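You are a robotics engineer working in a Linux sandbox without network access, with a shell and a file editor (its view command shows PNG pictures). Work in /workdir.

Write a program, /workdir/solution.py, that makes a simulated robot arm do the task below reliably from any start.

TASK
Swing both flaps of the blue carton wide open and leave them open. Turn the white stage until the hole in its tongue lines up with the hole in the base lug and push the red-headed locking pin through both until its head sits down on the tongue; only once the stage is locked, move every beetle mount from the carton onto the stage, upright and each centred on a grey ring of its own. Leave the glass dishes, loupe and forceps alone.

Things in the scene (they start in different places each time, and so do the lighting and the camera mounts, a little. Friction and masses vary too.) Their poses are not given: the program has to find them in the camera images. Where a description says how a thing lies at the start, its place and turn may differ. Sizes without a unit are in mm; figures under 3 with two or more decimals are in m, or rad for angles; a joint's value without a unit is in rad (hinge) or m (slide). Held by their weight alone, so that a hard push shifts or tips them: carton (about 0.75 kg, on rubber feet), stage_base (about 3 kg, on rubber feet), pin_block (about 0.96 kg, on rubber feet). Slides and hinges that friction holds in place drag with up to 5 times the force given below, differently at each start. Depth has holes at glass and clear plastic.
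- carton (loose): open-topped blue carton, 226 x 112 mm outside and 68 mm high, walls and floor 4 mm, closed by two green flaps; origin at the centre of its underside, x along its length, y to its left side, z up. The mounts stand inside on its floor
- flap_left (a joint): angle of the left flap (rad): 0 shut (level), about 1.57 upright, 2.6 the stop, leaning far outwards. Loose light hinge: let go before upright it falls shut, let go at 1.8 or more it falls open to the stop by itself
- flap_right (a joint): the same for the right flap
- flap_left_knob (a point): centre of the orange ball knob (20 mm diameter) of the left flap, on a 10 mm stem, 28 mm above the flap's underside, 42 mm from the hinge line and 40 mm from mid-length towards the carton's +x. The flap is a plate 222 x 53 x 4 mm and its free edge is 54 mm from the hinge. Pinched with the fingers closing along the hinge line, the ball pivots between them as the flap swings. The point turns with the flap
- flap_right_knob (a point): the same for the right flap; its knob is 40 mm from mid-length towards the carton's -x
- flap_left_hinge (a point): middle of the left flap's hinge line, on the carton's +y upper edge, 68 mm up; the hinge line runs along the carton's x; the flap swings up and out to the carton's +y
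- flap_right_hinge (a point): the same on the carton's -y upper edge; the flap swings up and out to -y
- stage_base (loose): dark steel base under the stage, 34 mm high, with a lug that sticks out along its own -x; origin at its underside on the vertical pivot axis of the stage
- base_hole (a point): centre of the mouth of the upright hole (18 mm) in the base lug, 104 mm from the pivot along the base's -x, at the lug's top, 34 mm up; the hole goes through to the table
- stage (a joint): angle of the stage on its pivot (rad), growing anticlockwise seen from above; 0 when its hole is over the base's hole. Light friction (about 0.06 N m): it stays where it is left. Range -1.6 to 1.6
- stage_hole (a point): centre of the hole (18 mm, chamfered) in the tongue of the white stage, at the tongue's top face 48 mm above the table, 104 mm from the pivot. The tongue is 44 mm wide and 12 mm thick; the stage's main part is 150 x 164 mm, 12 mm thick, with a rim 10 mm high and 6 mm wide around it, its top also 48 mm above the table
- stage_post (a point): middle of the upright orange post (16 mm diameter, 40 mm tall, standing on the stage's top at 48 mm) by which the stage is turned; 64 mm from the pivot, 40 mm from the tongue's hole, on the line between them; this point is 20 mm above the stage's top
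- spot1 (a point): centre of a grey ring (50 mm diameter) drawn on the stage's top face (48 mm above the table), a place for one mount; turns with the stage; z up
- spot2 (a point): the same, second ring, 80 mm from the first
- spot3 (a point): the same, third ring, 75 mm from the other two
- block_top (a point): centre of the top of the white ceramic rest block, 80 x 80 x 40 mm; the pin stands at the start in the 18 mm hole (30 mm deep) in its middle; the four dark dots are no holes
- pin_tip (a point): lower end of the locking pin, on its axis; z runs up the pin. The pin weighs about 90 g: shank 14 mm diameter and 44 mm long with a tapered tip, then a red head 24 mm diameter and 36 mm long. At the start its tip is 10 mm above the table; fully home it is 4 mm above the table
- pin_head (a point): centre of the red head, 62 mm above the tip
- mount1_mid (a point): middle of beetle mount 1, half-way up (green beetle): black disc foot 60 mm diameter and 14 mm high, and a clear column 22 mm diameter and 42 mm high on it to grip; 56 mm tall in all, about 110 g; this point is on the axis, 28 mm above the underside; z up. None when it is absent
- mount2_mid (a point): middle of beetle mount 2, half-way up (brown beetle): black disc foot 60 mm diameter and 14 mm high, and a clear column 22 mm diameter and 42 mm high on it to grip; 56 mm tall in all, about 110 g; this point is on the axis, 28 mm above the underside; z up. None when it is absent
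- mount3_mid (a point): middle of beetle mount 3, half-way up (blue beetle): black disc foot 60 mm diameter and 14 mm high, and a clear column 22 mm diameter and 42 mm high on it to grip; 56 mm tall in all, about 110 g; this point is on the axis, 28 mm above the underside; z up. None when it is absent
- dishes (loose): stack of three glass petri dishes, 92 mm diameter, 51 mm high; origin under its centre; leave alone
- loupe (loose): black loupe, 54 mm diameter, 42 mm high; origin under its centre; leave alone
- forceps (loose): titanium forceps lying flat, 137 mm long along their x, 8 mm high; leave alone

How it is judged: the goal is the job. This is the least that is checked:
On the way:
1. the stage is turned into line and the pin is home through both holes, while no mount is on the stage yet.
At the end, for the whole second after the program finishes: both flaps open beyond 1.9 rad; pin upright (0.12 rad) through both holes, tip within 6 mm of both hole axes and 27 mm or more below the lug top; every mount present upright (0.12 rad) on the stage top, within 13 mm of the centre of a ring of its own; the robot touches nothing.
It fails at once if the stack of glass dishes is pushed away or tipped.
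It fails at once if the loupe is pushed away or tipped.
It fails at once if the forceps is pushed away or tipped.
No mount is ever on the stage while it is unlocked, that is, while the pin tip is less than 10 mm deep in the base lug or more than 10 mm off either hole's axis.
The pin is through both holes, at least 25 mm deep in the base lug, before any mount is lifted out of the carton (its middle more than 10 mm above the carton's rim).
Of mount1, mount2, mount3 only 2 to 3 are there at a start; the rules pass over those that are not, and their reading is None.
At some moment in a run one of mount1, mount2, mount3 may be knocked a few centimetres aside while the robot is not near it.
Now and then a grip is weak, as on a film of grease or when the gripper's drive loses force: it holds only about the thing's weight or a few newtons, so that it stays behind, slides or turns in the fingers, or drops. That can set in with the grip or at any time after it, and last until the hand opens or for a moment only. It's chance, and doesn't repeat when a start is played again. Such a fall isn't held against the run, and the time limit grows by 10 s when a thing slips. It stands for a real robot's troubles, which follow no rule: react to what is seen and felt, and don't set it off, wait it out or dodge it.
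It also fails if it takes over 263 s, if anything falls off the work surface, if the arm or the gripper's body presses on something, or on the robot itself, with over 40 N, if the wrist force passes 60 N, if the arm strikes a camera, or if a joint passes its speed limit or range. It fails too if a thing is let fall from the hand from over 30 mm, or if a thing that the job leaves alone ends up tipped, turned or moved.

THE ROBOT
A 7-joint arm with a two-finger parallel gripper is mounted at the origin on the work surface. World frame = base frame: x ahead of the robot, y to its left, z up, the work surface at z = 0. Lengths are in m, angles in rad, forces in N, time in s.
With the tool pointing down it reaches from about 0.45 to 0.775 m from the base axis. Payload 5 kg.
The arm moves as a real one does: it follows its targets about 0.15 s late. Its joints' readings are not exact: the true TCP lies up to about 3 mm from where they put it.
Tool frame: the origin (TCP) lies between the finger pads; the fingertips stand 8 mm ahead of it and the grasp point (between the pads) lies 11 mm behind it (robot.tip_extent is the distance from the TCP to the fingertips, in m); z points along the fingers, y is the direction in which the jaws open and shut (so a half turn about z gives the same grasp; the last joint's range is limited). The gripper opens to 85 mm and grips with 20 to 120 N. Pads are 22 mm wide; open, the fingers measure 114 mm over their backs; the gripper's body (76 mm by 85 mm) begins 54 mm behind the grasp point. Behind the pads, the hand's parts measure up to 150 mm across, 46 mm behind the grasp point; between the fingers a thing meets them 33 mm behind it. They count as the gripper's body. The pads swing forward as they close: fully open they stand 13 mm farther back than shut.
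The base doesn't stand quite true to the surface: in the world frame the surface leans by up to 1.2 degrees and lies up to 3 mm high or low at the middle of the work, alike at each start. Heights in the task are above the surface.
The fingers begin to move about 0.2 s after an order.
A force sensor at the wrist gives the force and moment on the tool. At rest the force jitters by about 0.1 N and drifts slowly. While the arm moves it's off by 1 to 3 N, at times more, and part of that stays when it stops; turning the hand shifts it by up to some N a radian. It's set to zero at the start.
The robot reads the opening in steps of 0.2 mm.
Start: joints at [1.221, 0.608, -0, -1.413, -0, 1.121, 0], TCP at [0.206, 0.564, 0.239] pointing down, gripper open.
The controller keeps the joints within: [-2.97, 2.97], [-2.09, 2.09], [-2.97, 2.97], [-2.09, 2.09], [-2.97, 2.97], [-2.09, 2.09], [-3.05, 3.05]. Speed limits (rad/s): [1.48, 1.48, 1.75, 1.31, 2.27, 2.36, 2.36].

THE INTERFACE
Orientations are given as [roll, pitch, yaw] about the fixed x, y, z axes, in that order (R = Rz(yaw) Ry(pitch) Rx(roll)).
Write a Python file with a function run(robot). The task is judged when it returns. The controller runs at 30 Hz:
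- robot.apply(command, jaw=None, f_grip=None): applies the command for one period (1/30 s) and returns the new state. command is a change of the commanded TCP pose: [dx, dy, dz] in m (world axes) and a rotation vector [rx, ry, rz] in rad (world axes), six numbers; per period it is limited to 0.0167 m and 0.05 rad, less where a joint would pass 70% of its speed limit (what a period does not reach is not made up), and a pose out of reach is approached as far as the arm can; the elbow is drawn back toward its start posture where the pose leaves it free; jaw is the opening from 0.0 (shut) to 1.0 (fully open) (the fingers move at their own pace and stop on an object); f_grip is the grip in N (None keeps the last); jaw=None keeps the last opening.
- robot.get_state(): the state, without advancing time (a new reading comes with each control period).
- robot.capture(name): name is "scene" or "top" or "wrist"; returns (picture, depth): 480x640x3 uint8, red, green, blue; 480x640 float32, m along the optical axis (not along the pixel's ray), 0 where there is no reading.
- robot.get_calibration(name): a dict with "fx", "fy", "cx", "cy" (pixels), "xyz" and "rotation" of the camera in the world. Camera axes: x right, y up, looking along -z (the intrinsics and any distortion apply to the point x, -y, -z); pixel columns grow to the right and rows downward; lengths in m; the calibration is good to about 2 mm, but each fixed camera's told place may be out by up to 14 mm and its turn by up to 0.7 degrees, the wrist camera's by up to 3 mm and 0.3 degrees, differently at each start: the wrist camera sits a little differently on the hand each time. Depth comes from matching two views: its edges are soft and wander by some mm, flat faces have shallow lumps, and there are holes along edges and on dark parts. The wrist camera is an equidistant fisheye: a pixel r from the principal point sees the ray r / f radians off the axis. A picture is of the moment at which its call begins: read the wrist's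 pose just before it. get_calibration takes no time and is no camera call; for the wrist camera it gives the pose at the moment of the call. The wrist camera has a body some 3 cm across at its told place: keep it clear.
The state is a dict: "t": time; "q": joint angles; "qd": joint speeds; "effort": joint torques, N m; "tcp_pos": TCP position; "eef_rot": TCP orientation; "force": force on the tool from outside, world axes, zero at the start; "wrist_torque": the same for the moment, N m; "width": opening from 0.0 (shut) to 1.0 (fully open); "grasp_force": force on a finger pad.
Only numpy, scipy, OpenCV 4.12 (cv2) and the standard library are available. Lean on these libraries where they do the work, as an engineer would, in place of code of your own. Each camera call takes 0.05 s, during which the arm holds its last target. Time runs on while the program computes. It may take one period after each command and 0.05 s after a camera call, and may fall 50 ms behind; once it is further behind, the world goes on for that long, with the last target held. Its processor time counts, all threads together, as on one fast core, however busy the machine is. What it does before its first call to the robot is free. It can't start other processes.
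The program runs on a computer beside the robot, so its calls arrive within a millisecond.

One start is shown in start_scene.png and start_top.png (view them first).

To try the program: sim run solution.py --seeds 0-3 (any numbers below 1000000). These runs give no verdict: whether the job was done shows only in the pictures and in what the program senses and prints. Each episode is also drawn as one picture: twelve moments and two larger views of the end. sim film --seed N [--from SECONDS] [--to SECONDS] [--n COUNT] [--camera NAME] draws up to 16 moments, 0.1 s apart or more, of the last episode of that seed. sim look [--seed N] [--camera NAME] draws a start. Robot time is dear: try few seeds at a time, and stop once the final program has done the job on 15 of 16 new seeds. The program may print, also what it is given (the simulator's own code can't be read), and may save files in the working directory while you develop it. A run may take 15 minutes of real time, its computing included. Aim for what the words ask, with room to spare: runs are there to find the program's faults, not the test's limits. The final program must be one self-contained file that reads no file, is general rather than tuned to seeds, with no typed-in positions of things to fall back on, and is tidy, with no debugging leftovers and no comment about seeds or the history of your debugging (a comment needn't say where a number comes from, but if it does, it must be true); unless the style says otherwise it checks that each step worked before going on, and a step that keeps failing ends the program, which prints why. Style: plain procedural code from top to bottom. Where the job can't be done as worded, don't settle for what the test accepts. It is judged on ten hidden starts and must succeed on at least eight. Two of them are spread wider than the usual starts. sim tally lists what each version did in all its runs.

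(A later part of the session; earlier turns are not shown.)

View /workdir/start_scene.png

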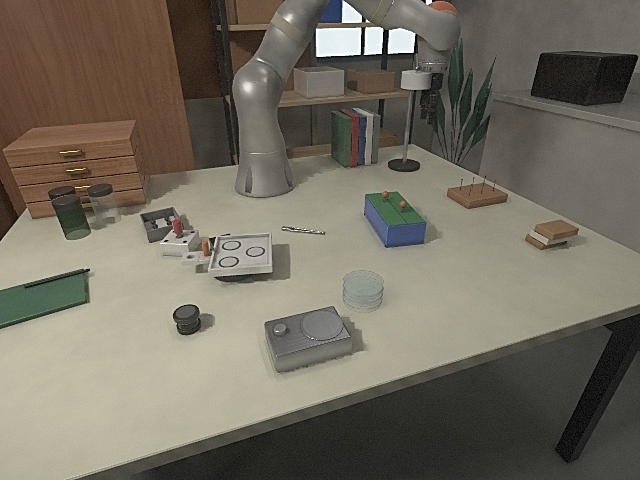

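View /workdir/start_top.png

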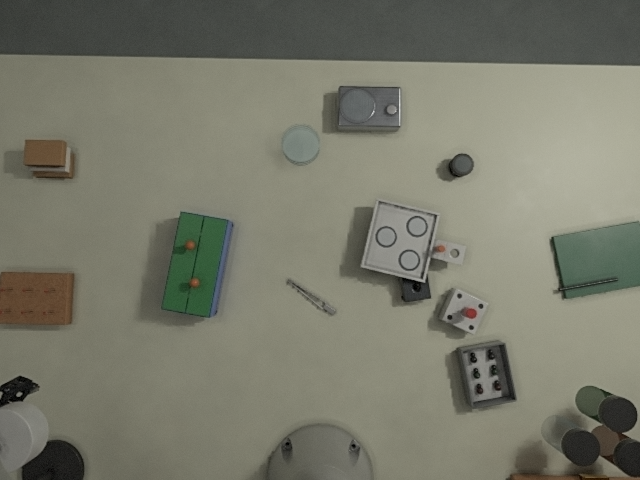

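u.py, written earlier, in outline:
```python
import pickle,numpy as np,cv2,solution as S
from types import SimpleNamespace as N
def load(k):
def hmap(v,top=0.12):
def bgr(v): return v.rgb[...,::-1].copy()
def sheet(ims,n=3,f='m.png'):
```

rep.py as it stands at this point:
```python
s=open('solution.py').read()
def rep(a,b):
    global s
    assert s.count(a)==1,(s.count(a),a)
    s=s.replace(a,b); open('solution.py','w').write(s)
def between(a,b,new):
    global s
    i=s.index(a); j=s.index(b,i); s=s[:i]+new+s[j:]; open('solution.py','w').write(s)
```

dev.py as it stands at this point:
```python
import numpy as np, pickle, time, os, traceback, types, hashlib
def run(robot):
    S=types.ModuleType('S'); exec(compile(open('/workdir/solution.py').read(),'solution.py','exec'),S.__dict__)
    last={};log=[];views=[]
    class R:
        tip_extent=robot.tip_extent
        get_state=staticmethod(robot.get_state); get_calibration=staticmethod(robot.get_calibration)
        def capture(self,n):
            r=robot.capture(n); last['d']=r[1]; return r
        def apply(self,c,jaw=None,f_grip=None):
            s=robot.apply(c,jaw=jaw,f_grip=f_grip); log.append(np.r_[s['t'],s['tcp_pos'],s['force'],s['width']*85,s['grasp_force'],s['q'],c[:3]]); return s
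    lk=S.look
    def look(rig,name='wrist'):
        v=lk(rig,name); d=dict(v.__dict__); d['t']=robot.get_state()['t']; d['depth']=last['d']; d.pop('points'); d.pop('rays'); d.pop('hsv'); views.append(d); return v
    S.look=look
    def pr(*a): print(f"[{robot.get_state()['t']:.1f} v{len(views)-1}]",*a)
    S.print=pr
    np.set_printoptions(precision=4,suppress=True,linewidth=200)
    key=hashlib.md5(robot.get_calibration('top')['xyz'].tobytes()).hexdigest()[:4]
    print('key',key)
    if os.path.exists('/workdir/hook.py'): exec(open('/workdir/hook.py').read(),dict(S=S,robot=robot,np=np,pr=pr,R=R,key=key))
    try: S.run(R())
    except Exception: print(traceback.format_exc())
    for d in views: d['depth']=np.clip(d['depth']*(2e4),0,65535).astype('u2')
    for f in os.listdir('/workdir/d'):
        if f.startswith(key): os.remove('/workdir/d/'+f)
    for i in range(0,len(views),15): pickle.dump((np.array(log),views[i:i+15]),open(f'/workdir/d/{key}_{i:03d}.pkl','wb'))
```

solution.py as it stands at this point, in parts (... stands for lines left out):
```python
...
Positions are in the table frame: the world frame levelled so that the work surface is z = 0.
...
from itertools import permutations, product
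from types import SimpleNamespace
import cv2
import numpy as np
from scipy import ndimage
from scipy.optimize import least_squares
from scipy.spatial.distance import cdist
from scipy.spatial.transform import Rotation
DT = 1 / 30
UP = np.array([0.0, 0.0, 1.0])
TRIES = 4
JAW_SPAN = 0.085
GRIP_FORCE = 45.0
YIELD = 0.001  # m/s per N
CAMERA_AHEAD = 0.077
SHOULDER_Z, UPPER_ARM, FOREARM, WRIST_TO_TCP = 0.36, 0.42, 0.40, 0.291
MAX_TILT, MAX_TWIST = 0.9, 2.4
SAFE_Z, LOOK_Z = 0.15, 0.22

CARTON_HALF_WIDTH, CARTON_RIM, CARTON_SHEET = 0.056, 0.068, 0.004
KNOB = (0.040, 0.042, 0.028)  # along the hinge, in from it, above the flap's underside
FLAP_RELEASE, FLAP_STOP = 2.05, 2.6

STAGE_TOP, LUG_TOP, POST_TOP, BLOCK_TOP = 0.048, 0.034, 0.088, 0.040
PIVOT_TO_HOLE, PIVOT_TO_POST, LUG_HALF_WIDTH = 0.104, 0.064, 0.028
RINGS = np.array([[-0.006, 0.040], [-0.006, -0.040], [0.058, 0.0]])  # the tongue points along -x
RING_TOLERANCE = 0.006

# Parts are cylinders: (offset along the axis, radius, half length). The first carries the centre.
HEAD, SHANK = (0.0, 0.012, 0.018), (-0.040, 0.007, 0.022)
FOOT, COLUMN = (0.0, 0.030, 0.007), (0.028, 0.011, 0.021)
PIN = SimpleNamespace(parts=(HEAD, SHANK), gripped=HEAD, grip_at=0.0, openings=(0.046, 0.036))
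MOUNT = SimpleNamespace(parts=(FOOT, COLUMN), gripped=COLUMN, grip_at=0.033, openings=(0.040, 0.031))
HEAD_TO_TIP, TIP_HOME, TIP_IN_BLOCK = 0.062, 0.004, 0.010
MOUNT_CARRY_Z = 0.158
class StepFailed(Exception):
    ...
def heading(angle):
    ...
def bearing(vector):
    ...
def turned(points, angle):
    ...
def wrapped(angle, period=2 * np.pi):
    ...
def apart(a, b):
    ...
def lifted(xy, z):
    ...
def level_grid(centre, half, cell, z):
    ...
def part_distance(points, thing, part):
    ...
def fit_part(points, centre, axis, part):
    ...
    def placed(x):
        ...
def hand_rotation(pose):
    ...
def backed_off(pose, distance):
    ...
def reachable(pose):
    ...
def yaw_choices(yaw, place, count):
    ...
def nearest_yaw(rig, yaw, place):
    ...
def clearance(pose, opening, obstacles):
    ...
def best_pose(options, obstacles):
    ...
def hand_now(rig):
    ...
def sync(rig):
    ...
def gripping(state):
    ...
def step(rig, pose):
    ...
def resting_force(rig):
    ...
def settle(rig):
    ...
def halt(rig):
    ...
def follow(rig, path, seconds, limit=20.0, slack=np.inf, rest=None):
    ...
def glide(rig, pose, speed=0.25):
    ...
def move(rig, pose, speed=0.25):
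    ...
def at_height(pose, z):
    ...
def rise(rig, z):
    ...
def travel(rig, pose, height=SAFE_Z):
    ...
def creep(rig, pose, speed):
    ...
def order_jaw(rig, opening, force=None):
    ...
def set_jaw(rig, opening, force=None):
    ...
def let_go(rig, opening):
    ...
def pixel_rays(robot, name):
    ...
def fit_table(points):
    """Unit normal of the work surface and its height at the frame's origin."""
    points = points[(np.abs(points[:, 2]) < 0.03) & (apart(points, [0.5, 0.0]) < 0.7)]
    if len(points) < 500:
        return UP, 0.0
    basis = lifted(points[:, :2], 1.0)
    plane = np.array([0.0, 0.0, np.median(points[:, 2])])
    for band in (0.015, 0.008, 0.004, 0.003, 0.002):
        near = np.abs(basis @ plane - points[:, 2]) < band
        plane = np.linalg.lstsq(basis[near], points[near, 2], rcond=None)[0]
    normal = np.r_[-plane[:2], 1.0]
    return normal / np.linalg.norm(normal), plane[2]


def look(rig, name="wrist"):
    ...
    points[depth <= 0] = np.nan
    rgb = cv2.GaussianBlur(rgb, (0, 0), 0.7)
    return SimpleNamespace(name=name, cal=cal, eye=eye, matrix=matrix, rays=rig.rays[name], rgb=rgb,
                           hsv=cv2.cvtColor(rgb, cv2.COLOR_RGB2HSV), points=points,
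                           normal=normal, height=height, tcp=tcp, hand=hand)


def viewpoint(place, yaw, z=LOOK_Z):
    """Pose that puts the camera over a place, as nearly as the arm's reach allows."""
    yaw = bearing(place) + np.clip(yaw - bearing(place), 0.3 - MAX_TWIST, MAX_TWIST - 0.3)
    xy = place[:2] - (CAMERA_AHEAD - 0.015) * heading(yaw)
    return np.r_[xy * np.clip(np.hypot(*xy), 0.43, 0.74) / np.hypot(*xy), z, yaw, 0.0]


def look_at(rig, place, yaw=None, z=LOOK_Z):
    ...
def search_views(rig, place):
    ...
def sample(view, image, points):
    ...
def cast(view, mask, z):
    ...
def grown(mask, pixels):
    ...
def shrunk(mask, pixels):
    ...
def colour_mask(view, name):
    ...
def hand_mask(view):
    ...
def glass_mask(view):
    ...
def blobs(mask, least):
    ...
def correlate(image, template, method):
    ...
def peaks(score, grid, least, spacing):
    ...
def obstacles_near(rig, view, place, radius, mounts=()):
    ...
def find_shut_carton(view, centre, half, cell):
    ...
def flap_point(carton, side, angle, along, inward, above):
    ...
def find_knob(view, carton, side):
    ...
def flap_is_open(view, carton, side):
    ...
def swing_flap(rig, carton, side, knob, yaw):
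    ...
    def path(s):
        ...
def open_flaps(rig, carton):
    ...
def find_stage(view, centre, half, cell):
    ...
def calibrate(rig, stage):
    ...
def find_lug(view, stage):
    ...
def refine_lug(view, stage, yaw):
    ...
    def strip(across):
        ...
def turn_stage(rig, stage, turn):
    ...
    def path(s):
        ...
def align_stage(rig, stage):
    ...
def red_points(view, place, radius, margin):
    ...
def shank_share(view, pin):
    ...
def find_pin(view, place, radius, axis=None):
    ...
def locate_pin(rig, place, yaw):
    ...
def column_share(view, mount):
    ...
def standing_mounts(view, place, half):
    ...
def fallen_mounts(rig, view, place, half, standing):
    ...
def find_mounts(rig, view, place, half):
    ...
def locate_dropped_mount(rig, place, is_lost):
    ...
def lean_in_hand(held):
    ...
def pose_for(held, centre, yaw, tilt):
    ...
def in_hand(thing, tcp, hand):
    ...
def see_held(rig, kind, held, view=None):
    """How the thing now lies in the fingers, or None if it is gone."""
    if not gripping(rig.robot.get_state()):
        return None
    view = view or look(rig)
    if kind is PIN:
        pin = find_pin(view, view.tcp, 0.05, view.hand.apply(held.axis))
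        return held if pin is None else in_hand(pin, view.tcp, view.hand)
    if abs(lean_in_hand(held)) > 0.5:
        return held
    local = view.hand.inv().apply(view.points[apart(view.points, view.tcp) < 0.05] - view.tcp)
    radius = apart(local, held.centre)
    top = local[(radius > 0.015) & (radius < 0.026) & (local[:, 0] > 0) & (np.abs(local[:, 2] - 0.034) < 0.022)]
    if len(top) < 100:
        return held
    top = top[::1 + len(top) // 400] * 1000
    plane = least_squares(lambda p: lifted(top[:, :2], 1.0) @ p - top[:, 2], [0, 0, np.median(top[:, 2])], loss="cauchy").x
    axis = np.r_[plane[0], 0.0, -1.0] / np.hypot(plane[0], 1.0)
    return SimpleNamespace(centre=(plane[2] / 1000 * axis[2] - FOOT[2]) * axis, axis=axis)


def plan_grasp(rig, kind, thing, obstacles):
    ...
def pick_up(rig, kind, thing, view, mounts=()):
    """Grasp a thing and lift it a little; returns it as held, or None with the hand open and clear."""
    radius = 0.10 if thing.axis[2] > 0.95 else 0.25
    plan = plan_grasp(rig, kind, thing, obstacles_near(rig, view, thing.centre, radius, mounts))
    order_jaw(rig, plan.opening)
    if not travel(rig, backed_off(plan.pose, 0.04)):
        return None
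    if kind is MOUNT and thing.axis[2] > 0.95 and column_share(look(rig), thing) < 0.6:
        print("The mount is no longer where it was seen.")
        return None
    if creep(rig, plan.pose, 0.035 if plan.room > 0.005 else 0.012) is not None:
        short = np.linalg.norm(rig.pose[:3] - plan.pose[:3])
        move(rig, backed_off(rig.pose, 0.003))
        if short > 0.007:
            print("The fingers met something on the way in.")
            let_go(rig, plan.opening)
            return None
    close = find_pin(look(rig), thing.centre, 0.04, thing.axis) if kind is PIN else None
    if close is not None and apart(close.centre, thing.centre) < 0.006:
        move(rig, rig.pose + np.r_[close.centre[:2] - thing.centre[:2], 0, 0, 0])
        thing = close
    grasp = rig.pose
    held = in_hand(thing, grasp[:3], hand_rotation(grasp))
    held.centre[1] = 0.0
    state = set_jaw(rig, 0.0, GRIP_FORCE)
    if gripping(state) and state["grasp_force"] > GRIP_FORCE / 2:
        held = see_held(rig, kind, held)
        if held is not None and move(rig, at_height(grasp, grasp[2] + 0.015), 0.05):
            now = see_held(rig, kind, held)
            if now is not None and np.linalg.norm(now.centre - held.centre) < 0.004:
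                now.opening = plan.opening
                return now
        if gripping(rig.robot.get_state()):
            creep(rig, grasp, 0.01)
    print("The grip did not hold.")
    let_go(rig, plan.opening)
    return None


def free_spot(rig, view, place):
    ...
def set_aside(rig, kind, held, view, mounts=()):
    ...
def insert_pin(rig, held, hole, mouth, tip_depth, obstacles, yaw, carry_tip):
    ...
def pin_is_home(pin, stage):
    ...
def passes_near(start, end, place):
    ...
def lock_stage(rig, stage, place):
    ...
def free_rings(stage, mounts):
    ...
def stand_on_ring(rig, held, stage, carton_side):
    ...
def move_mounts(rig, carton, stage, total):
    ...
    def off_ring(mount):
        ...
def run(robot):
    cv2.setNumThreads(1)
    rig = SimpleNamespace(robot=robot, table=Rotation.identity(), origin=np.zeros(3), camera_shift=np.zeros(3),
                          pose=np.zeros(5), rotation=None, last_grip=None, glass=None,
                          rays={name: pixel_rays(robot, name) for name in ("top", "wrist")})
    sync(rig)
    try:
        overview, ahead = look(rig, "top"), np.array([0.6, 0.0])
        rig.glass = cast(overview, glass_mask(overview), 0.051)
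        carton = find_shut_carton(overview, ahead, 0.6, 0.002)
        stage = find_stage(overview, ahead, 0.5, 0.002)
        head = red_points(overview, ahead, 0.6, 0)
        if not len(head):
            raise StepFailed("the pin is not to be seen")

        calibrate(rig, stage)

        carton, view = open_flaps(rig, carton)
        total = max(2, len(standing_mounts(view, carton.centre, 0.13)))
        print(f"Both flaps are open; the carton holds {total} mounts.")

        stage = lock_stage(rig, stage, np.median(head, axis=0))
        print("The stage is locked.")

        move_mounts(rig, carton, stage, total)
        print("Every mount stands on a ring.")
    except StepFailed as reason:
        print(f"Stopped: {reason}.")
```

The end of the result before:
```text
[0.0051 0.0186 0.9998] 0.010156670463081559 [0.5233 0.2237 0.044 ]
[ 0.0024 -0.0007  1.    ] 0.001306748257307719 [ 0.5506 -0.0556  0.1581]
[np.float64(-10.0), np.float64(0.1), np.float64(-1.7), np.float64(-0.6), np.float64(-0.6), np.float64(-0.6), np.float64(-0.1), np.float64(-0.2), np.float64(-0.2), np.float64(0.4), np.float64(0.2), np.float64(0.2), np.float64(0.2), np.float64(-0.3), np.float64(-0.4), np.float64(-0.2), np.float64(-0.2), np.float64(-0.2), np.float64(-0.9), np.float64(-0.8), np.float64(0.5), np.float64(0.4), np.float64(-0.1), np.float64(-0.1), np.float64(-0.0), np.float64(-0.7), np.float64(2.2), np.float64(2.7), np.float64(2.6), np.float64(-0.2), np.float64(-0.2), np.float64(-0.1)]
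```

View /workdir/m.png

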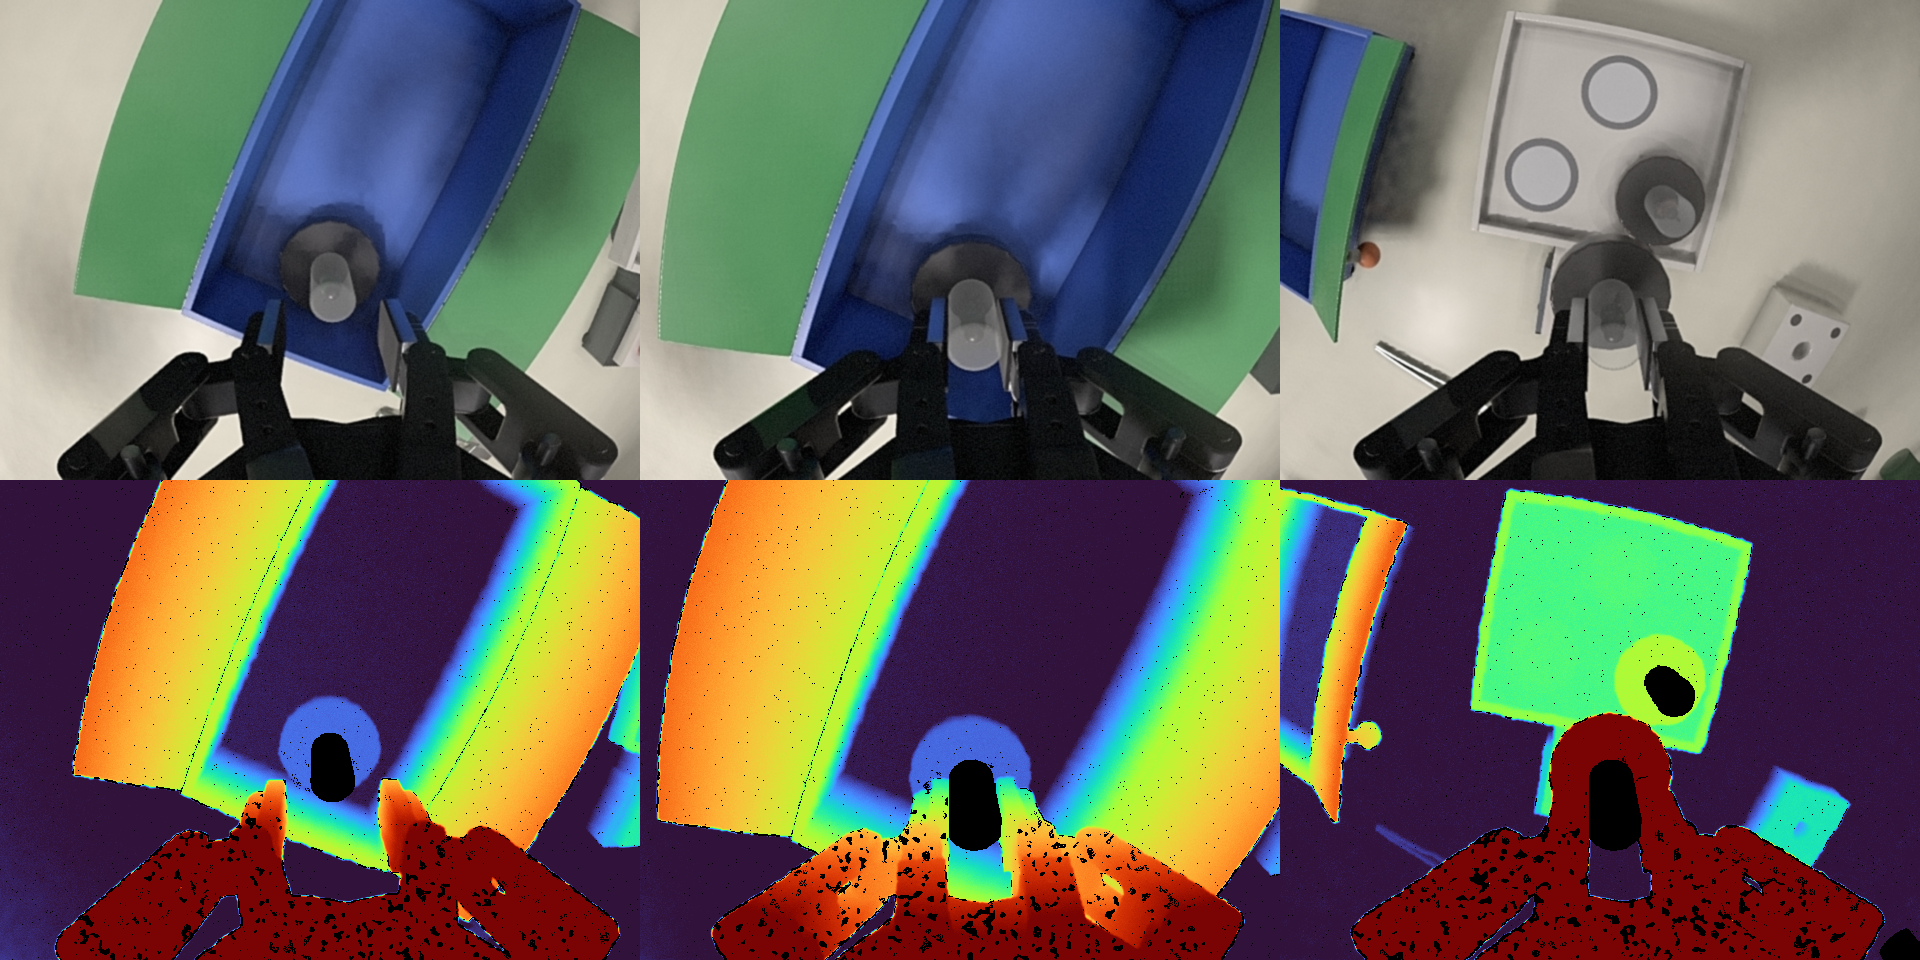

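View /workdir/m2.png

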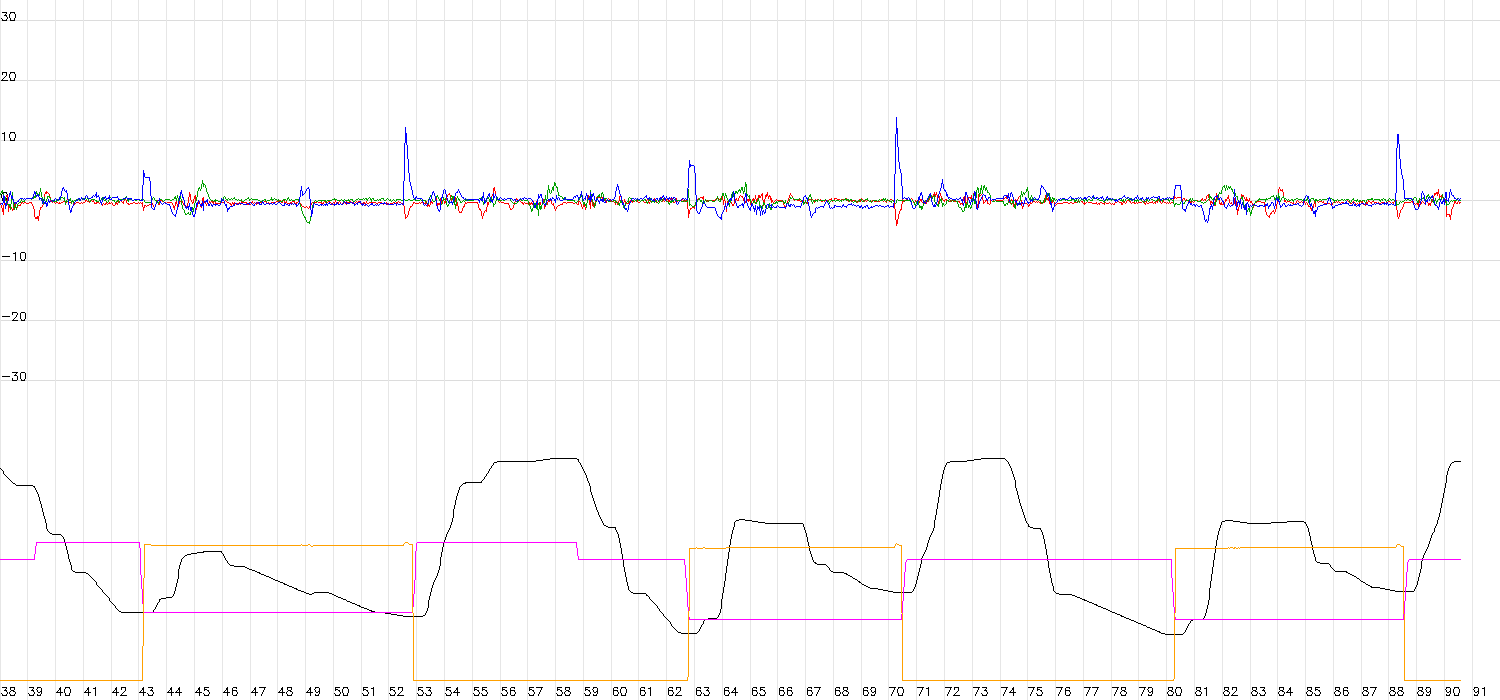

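```bash
cd /workdir; cat > t2.py <<'E'
from u import *
ims=[]
for k in ('650d','2fe9'):
  l,v=load(k)
  st=S.find_stage(v[8],v[8].eye,.13,.0005)
  for i,z in ((7,.034),(8,.034),(8,.048),(13,.048),(16,.084)):
    t=np.arange(-.035,.035,.0002); G=np.dstack(np.meshgrid(-.104-t,-t,indexing='ij'))
    im=S.sample(v[i],bgr(v[i]),S.lifted(S.turned(G,st.yaw)+st.pivot,z)).copy()*1.4
    cv2.circle(im,(175,175),45 if z<.08 else 60,(0,255,0)); ims.append(im)
    if z<.04: cv2.line(im,(35,0),(35,350),(0,255,0));cv2.line(im,(315,0),(315,350),(0,255,0))
  print(st.yaw,S.find_stage(v[16],v[8].eye,.13,.0005).yaw)
  for r in l[(l[:,0]>48.3)&(l[:,0]<49.6)][::2]: print(r[:7].round(4))
sheet(ims,5)
E
python3 t2.py
```

View /workdir/m.png

```text
-0.0921675056494212 -0.09183731256001484
[48.325   0.4922 -0.0389  0.0951 -0.3152 -0.1429 -0.7152]
[48.3917  0.4922 -0.0389  0.0943 -0.5724  0.3733 -0.9137]
[48.4583  0.4922 -0.0389  0.0935 -0.4961 -0.1071 -0.6581]
[48.525   0.4922 -0.0389  0.0927 -0.112  -0.1249 -0.6247]
[48.5917  0.4922 -0.0389  0.0919 -0.1736 -0.0318 -0.5438]
[48.6583  0.4922 -0.0388  0.0912 -0.7113  0.0403 -0.8295]
[48.725   0.4922 -0.0388  0.0904 -0.4718  0.0151 -0.8786]
[48.7917  0.4922 -0.0388  0.0896 -0.2838 -0.446  -0.1935]
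[48.8583  0.4923 -0.0389  0.0888 -0.753  -1.4048  2.3159]
[48.925   0.4923 -0.0389  0.088  -1.0462 -2.4154  0.9301]
[48.9917  0.4923 -0.039   0.0872 -1.2441 -2.9043  1.3281]
[49.0583  0.4923 -0.039   0.0864 -1.1803 -3.6893  1.8748]
[49.125   0.4923 -0.039   0.0856 -1.1733 -3.9212  1.765 ]
[49.1917  0.4922 -0.0391  0.0854 -0.9706 -3.3146 -0.523 ]
[49.2583  0.4921 -0.0394  0.0861 -0.4359 -1.2614 -1.9131]
[49.325   0.4921 -0.0397  0.0871 -0.4837 -0.2649 -0.6411]
[49.3917  0.4921 -0.0399  0.0876 -0.4097 -0.2041 -0.7458]
[49.4583  0.4921 -0.0399  0.0878 -0.463  -0.1338 -0.9557]
[49.525   0.492  -0.04    0.0879 -0.4485 -0.1572 -0.8123]
[49.5917  0.492  -0.04    0.0879 -0.551  -0.1837 -0.911 ]
-0.35082576890658546 -0.34798566844549567
[48.325   0.5432 -0.0332  0.0961 -0.1895 -0.0557 -0.703 ]
[48.3917  0.5432 -0.0332  0.0953 -0.1407  0.0168 -0.953 ]
[48.4583  0.5432 -0.0332  0.0945  0.0078  0.0946 -0.8562]
[48.525   0.5432 -0.0332  0.0937  0.0205 -0.1309 -0.5511]
[48.5917  0.5432 -0.0332  0.093   0.0313 -0.1061 -1.1926]
[48.6583  0.5432 -0.0332  0.0922 -0.3745  0.1804 -1.2225]
[48.725   0.5432 -0.0332  0.0914 -0.2339  0.2053 -1.2344]
[48.7917  0.5433 -0.0332  0.0906 -0.1854  0.0907 -1.1588]
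[48.8583  0.5433 -0.0332  0.0898 -0.7065 -0.7014  0.1739]
[48.925   0.5433 -0.0332  0.089  -1.2239 -1.4704  1.9808]
[48.9917  0.5433 -0.0333  0.0883 -1.9674 -2.6342  5.0461]
[49.0583  0.5431 -0.0335  0.088  -1.4605 -3.2658 -2.6664]
[49.125   0.5429 -0.0336  0.0887 -0.7065 -0.4614 -1.0777]
[49.1917  0.5429 -0.0338  0.0897 -0.2754  0.1432 -0.5939]
[49.2583  0.5428 -0.034   0.0902 -0.2675 -0.0929 -0.6425]
[49.325   0.5427 -0.034   0.0904 -0.1704 -0.2826 -1.0604]
[49.3917  0.5427 -0.0341  0.0905 -0.2556 -0.0258 -0.9198]
[49.4583  0.5427 -0.0341  0.0905 -0.138   0.0125 -0.9861]
[49.525   0.5427 -0.0341  0.0906 -0.1712 -0.1455 -1.1097]
[49.5917  0.5427 -0.0341  0.0904  0.0038  0.0272 -0.8078]
```

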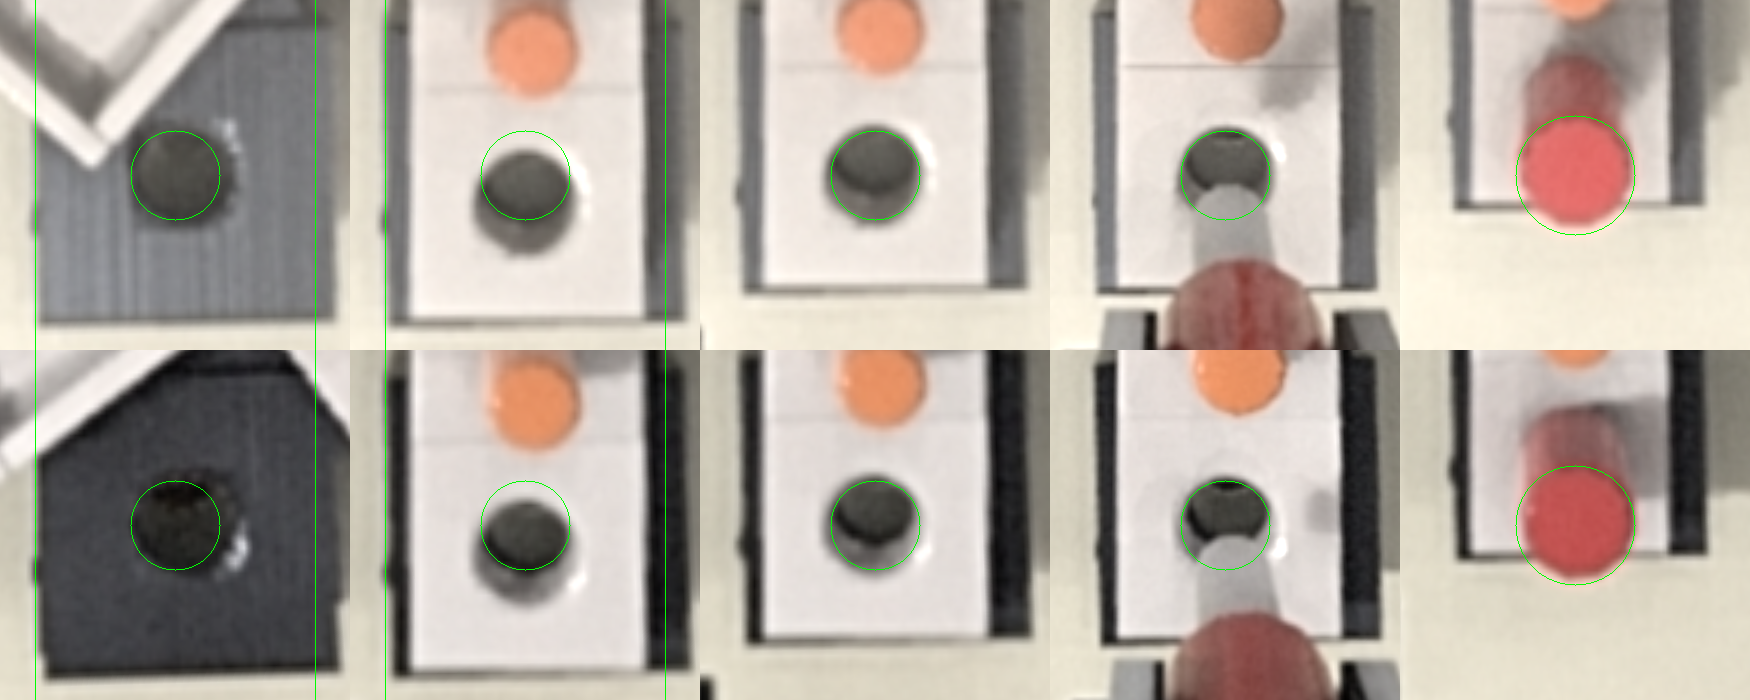

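```bash
cd /workdir; python3 - <<'E'
from rep import *
rep("0.104, 0.064, 0.028","0.104, 0.064, 0.030")
between('def look(','def viewpoint','''def look(rig, name="wrist", level=True):
    """Take a picture and a point cloud.

    The camera's pose is levelled against the table it sees. Close-ups see too little of the table
    for that, and take the correction of the last levelled view.
    """
    cal = rig.robot.get_calibration(name)
    tcp, hand = hand_now(rig)
    rgb, depth = rig.robot.capture(name)
    eye = rig.table.inv().apply(cal["xyz"] - rig.origin)
    rotation = rig.table.inv() * Rotation.from_euler("xyz", cal["rotation"])
    if name == "wrist":
        eye += hand.apply(rig.camera_shift)
    local = rig.rays[name] * depth[..., None]
    normal, height = None, None
    if level:
        normal, height = fit_table(rotation.apply(local[::5, ::5][depth[::5, ::5] > 0]) + eye)
        rig.camera_turn = Rotation.from_rotvec(rotation.inv().apply(np.cross(normal, UP)))
        rig.camera_lift = normal @ (eye - height * UP) - eye[2]
    eye[2] += rig.camera_lift
    matrix = (rotation * rig.camera_turn).as_matrix()
    points = local @ matrix.T.astype(np.float32) + eye.astype(np.float32)
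    points[depth <= 0] = np.nan
    rgb = cv2.GaussianBlur(rgb, (0, 0), 0.7)
    return SimpleNamespace(name=name, cal=cal, eye=eye, matrix=matrix, rays=rig.rays[name], rgb=rgb,
                           hsv=cv2.cvtColor(rgb, cv2.COLOR_RGB2HSV), points=points,
                           normal=normal, height=height, tcp=tcp, hand=hand)


def close_up(rig):
    return look(rig, level=False)


''')
rep('''    if len(points) < 500:
        return UP, 0.0
''','')
rep("view = view or look(rig)","view = view or close_up(rig)")
rep("column_share(look(rig), thing)","column_share(close_up(rig), thing)")
rep("find_pin(look(rig), thing","find_pin(close_up(rig), thing")
rep("pose=np.zeros(5), rotation=None,","camera_turn=None, camera_lift=None, pose=np.zeros(5), rotation=None,\n                         ")
E
sed -i "s/def look(rig,name='wrist'):/def look(rig,name='wrist',level=True):/; s/v=lk(rig,name)/v=lk(rig,name,level)/" dev.py
sim run dev.py --seeds 3-8 > out.txt; grep -v -E "see_held.*F=4[3-7]|best_pose|creep.*short [3-5]\.|refine" out.txt
```

```text
seed 3: ran (90.28 s, 1.18 s of it while the program computed)
  peaks (forces smoothed over 0.04 s; joint_speed as a share of its limit): {'wrist_N': 14.33, 'joint_speed': 0.7}
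  printed:
    key ebdc
    [26.9 v5] Both flaps are open; the carton holds 2 mounts.
    [39.6 v9] locate_pin [ 524.5 -383.9   72.2][ 0.03 -0.02  1.  ]
    [44.6 v12] see_held [0.1 0.3 0.3][-0.01  0.01 -1.  ] F=29
    [47.2 v13] see_held [-0.   0.2  0.2][ 0.   -0.01 -1.  ] F=29
    [53.5 v13] creep [ 0.1 -0.2  4.3] short 2.0
    [53.5 v14] see_held [-0.1  0.1 -0.9][ 0. -0. -1.] F=29
    [55.9 v15] locate_pin [460.9  26.9  66.2][-0.02 -0.02  1.  ]
    [57.0 v16] The stage is locked.
    [57.7 v17] find_mounts []
    [59.3 v18] find_mounts ['[527.1 272.4  11. ][0. 0. 1.]', '[407.1 282.4  11. ][0. 0. 1.]']
    [73.3 v24] find_mounts ['[618.7 -12.8  55. ][0. 0. 1.]']
    [75.0 v25] find_mounts ['[407.1 282.4  11. ][0. 0. 1.]']
    [88.9 v31] find_mounts ['[618.7 -12.8  55. ][0. 0. 1.]', '[546.7 -35.8  55. ][0. 0. 1.]']
    [88.9 v31] move_mounts rings [[567.0, 41.2], [547.0, -36.3], [619.0, -13.3]]
    [88.9 v31] Every mount stands on a ring.
seed 4: ran (105.84 s, 0.89 s of it while the program computed)
  peaks (forces smoothed over 0.04 s; joint_speed as a share of its limit): {'wrist_N': 12.1, 'joint_speed': 0.7}
  printed:
    key a2bf
    [27.6 v5] Both flaps are open; the carton holds 3 mounts.
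    [40.1 v9] locate_pin [ 375.9 -211.2   72.2][0.01 0.02 1.  ]
    [55.5 v15] locate_pin [548.8 -50.6  66.2][-0.01 -0.01  1.  ]
    [56.6 v16] The stage is locked.
    [57.3 v17] find_mounts []
    [58.9 v18] find_mounts ['[638.2 203.8  11. ][0. 0. 1.]', '[698.2 172.8  11. ][0. 0. 1.]', '[568.2 217.8  11. ][0. 0. 1.]']
    [72.5 v24] find_mounts ['[ 636.5 -110.2   55. ][0. 0. 1.]']
    [74.1 v25] find_mounts ['[698.2 173.8  11. ][0. 0. 1.]', '[569.2 217.8  11. ][0. 0. 1.]']
    [89.0 v31] find_mounts ['[708.5 -87.2  55. ][0. 0. 1.]', '[ 636.5 -110.2   55. ][0. 0. 1.]']
    [90.7 v32] find_mounts ['[569.2 217.8  11. ][0. 0. 1.]']
    [104.5 v38] find_mounts ['[654.5 -33.2  55. ][0. 0. 1.]', '[708.5 -87.2  55. ][0. 0. 1.]', '[ 636.5 -110.2   55. ][0. 0. 1.]']
    [104.5 v38] move_mounts rings [[655.2, -33.1], [636.2, -111.1], [708.2, -87.6]]
    [104.5 v38] Every mount stands on a ring.
seed 5: ran (112.28 s, 1.13 s of it while the program computed)
  peaks (forces smoothed over 0.04 s; joint_speed as a share of its limit): {'wrist_N': 10.75, 'joint_speed': 0.7}
  printed:
    key a320
    [24.5 v5] Both flaps are open; the carton holds 3 mounts.
    [35.7 v9] locate_pin [ 625.2 -353.4   72.5][ 0.02 -0.01  1.  ]
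    [40.7 v12] see_held [-0.   0.2 14.4][-0. -0. -1.] F=8
    [42.5 v12] The grip did not hold.
    [44.8 v13] locate_pin [ 621.6 -351.    72.4][-0. -0.  1.]
    [60.9 v19] locate_pin [490.7 -73.8  66.5][-0.   -0.01  1.  ]
    [62.0 v20] The stage is locked.
    [62.7 v21] find_mounts []
    [64.3 v22] find_mounts ['[580.9 189.5  11. ][0. 0. 1.]', '[511.9 190.5  11. ][0. 0. 1.]', '[654.9 148.5  11. ][0. 0. 1.]']
    [78.3 v28] find_mounts ['[ 569.  -146.6   55. ][0. 0. 1.]']
    [80.0 v29] find_mounts ['[510.9 190.5  11. ][0. 0. 1.]', '[654.9 148.5  11. ][0. 0. 1.]']
    [93.7 v35] find_mounts ['[ 643.  -131.6   55. ][0. 0. 1.]', '[ 569.  -146.6   55. ][0. 0. 1.]']
    [95.4 v36] find_mounts ['[654.9 148.5  11. ][0. 0. 1.]']
    [110.9 v42] find_mounts ['[ 643.  -131.6   55. ][0. 0. 1.]', '[597.  -71.6  55. ][0. 0. 1.]', '[ 569.  -147.6   55. ][0. 0. 1.]']
    [110.9 v42] move_mounts rings [[596.3, -71.4], [569.3, -147.4], [643.3, -130.9]]
    [110.9 v42] Every mount stands on a ring.
seed 6: ran (105.76 s, 1.21 s of it while the program computed)
  peaks (forces smoothed over 0.04 s; joint_speed as a share of its limit): {'wrist_N': 10.29, 'joint_speed': 0.7}
  printed:
    key 1d91
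    [25.0 v5] Both flaps are open; the carton holds 3 mounts.
    [37.7 v9] locate_pin [ 481.9 -265.3   72.4][0.01 0.01 1.  ]
    [52.8 v15] locate_pin [486.7 -62.8  66.4][-0.02  0.    1.  ]
    [54.0 v16] The stage is locked.
    [54.6 v17] find_mounts []
    [56.6 v18] find_mounts ['[558.4 272.2  11. ][0. 0. 1.]', '[630.4 273.2  11. ][0. 0. 1.]', '[494.4 301.2  11. ][0. 0. 1.]']
    [70.6 v24] find_mounts ['[ 578.2 -117.7   55. ][0. 0. 1.]']
    [72.6 v25] find_mounts ['[630.4 273.2  11. ][0. 0. 1.]', '[494.4 301.2  11. ][0. 0. 1.]']
    [89.0 v31] find_mounts ['[648.2 -88.7  55. ][0. 0. 1.]', '[ 578.2 -117.7   55. ][0. 0. 1.]']
    [90.9 v32] find_mounts ['[494.4 301.2  11. ][0. 0. 1.]']
    [104.3 v38] find_mounts ['[648.2 -88.7  55. ][0. 0. 1.]', '[ 578.2 -117.7   55. ][0. 0. 1.]', '[590.2 -39.7  55. ][0. 0. 1.]']
    [104.3 v38] move_mounts rings [[589.3, -38.7], [578.3, -118.7], [647.8, -87.7]]
    [104.3 v38] Every mount stands on a ring.
seed 7: stopped at 83.55 s: the force at the wrist passed 60 N (83.55 s, 0.45 s of it while the program computed)
  peaks (forces smoothed over 0.04 s; joint_speed as a share of its limit): {'wrist_N': 60.83, 'joint_speed': 0.69}
  printed:
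    key 25a3
    [25.8 v5] Both flaps are open; the carton holds 2 mounts.
    [38.8 v9] locate_pin [ 444.7 -306.3   72.5][ 0. -0.  1.]
    [53.8 v15] locate_pin [ 433.7 -138.7   66.6][-0.02  0.    1.  ]
    [54.9 v16] The stage is locked.
    [55.5 v17] find_mounts []
    [57.7 v18] find_mounts ['[626.9 302.5  11. ][0. 0. 1.]', '[504.9 281.5  11. ][0. 0. 1.]']
    [72.0 v24] find_mounts ['[ 537.7 -159.9   55. ][0. 0. 1.]']
    [74.1 v25] find_mounts ['[504.9 281.5  11. ][0. 0. 1.]']
    [79.6 v28] see_held [-0.3 -0.  31.9][ 0.01  0.   -1.  ] F=17
    [82.5 v29] see_held [-0.2 -0.  33. ][ 0.01  0.   -1.  ] F=17
seed 8: ran (104.41 s, 0.79 s of it while the program computed)
  peaks (forces smoothed over 0.04 s; joint_speed as a share of its limit): {'wrist_N': 12.35, 'joint_speed': 0.69}
  printed:
    key 0ff6
    [27.6 v5] Both flaps are open; the carton holds 3 mounts.
    [38.2 v9] locate_pin [ 495.4 -283.9   72.4][0.03 0.01 1.  ]
    [53.5 v15] locate_pin [521.2 -50.4  66.4][0.01 0.01 1.  ]
    [54.7 v16] The stage is locked.
    [55.4 v17] find_mounts []
    [57.2 v18] find_mounts ['[450.4 198.4  11. ][0. 0. 1.]', '[517.4 203.4  11. ][0. 0. 1.]', '[386.4 218.4  11. ][0. 0. 1.]']
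    [71.5 v24] find_mounts ['[682.9 -71.8  55. ][0. 0. 1.]']
    [73.3 v25] find_mounts ['[516.4 202.4  11. ][0. 0. 1.]', '[386.4 218.4  11. ][0. 0. 1.]']
    [87.7 v31] find_mounts ['[682.9 -70.8  55. ][0. 0. 1.]', '[ 613.9 -101.8   55. ][0. 0. 1.]']
    [89.4 v32] find_mounts ['[385.4 218.4  11. ][0. 0. 1.]']
    [103.0 v38] find_mounts ['[682.9 -71.8  55. ][0. 0. 1.]', '[625.9 -24.8  55. ][0. 0. 1.]', '[ 614.9 -101.8   55. ][0. 0. 1.]']
    [103.0 v38] move_mounts rings [[624.4, -23.6], [614.9, -103.1], [683.4, -70.6]]
    [103.0 v38] Every mount stands on a ring.
seed 3 drawn, picture: /workdir/pics/film_20_3.png
seed 4 drawn, picture: /workdir/pics/film_20_4.png
seed 5 drawn, picture: /workdir/pics/film_20_5.png
seed 6 drawn, picture: /workdir/pics/film_20_6.png
seed 7 drawn, picture: /workdir/pics/film_20_7.png
seed 8 drawn, picture: /workdir/pics/film_20_8.png
6 run
```

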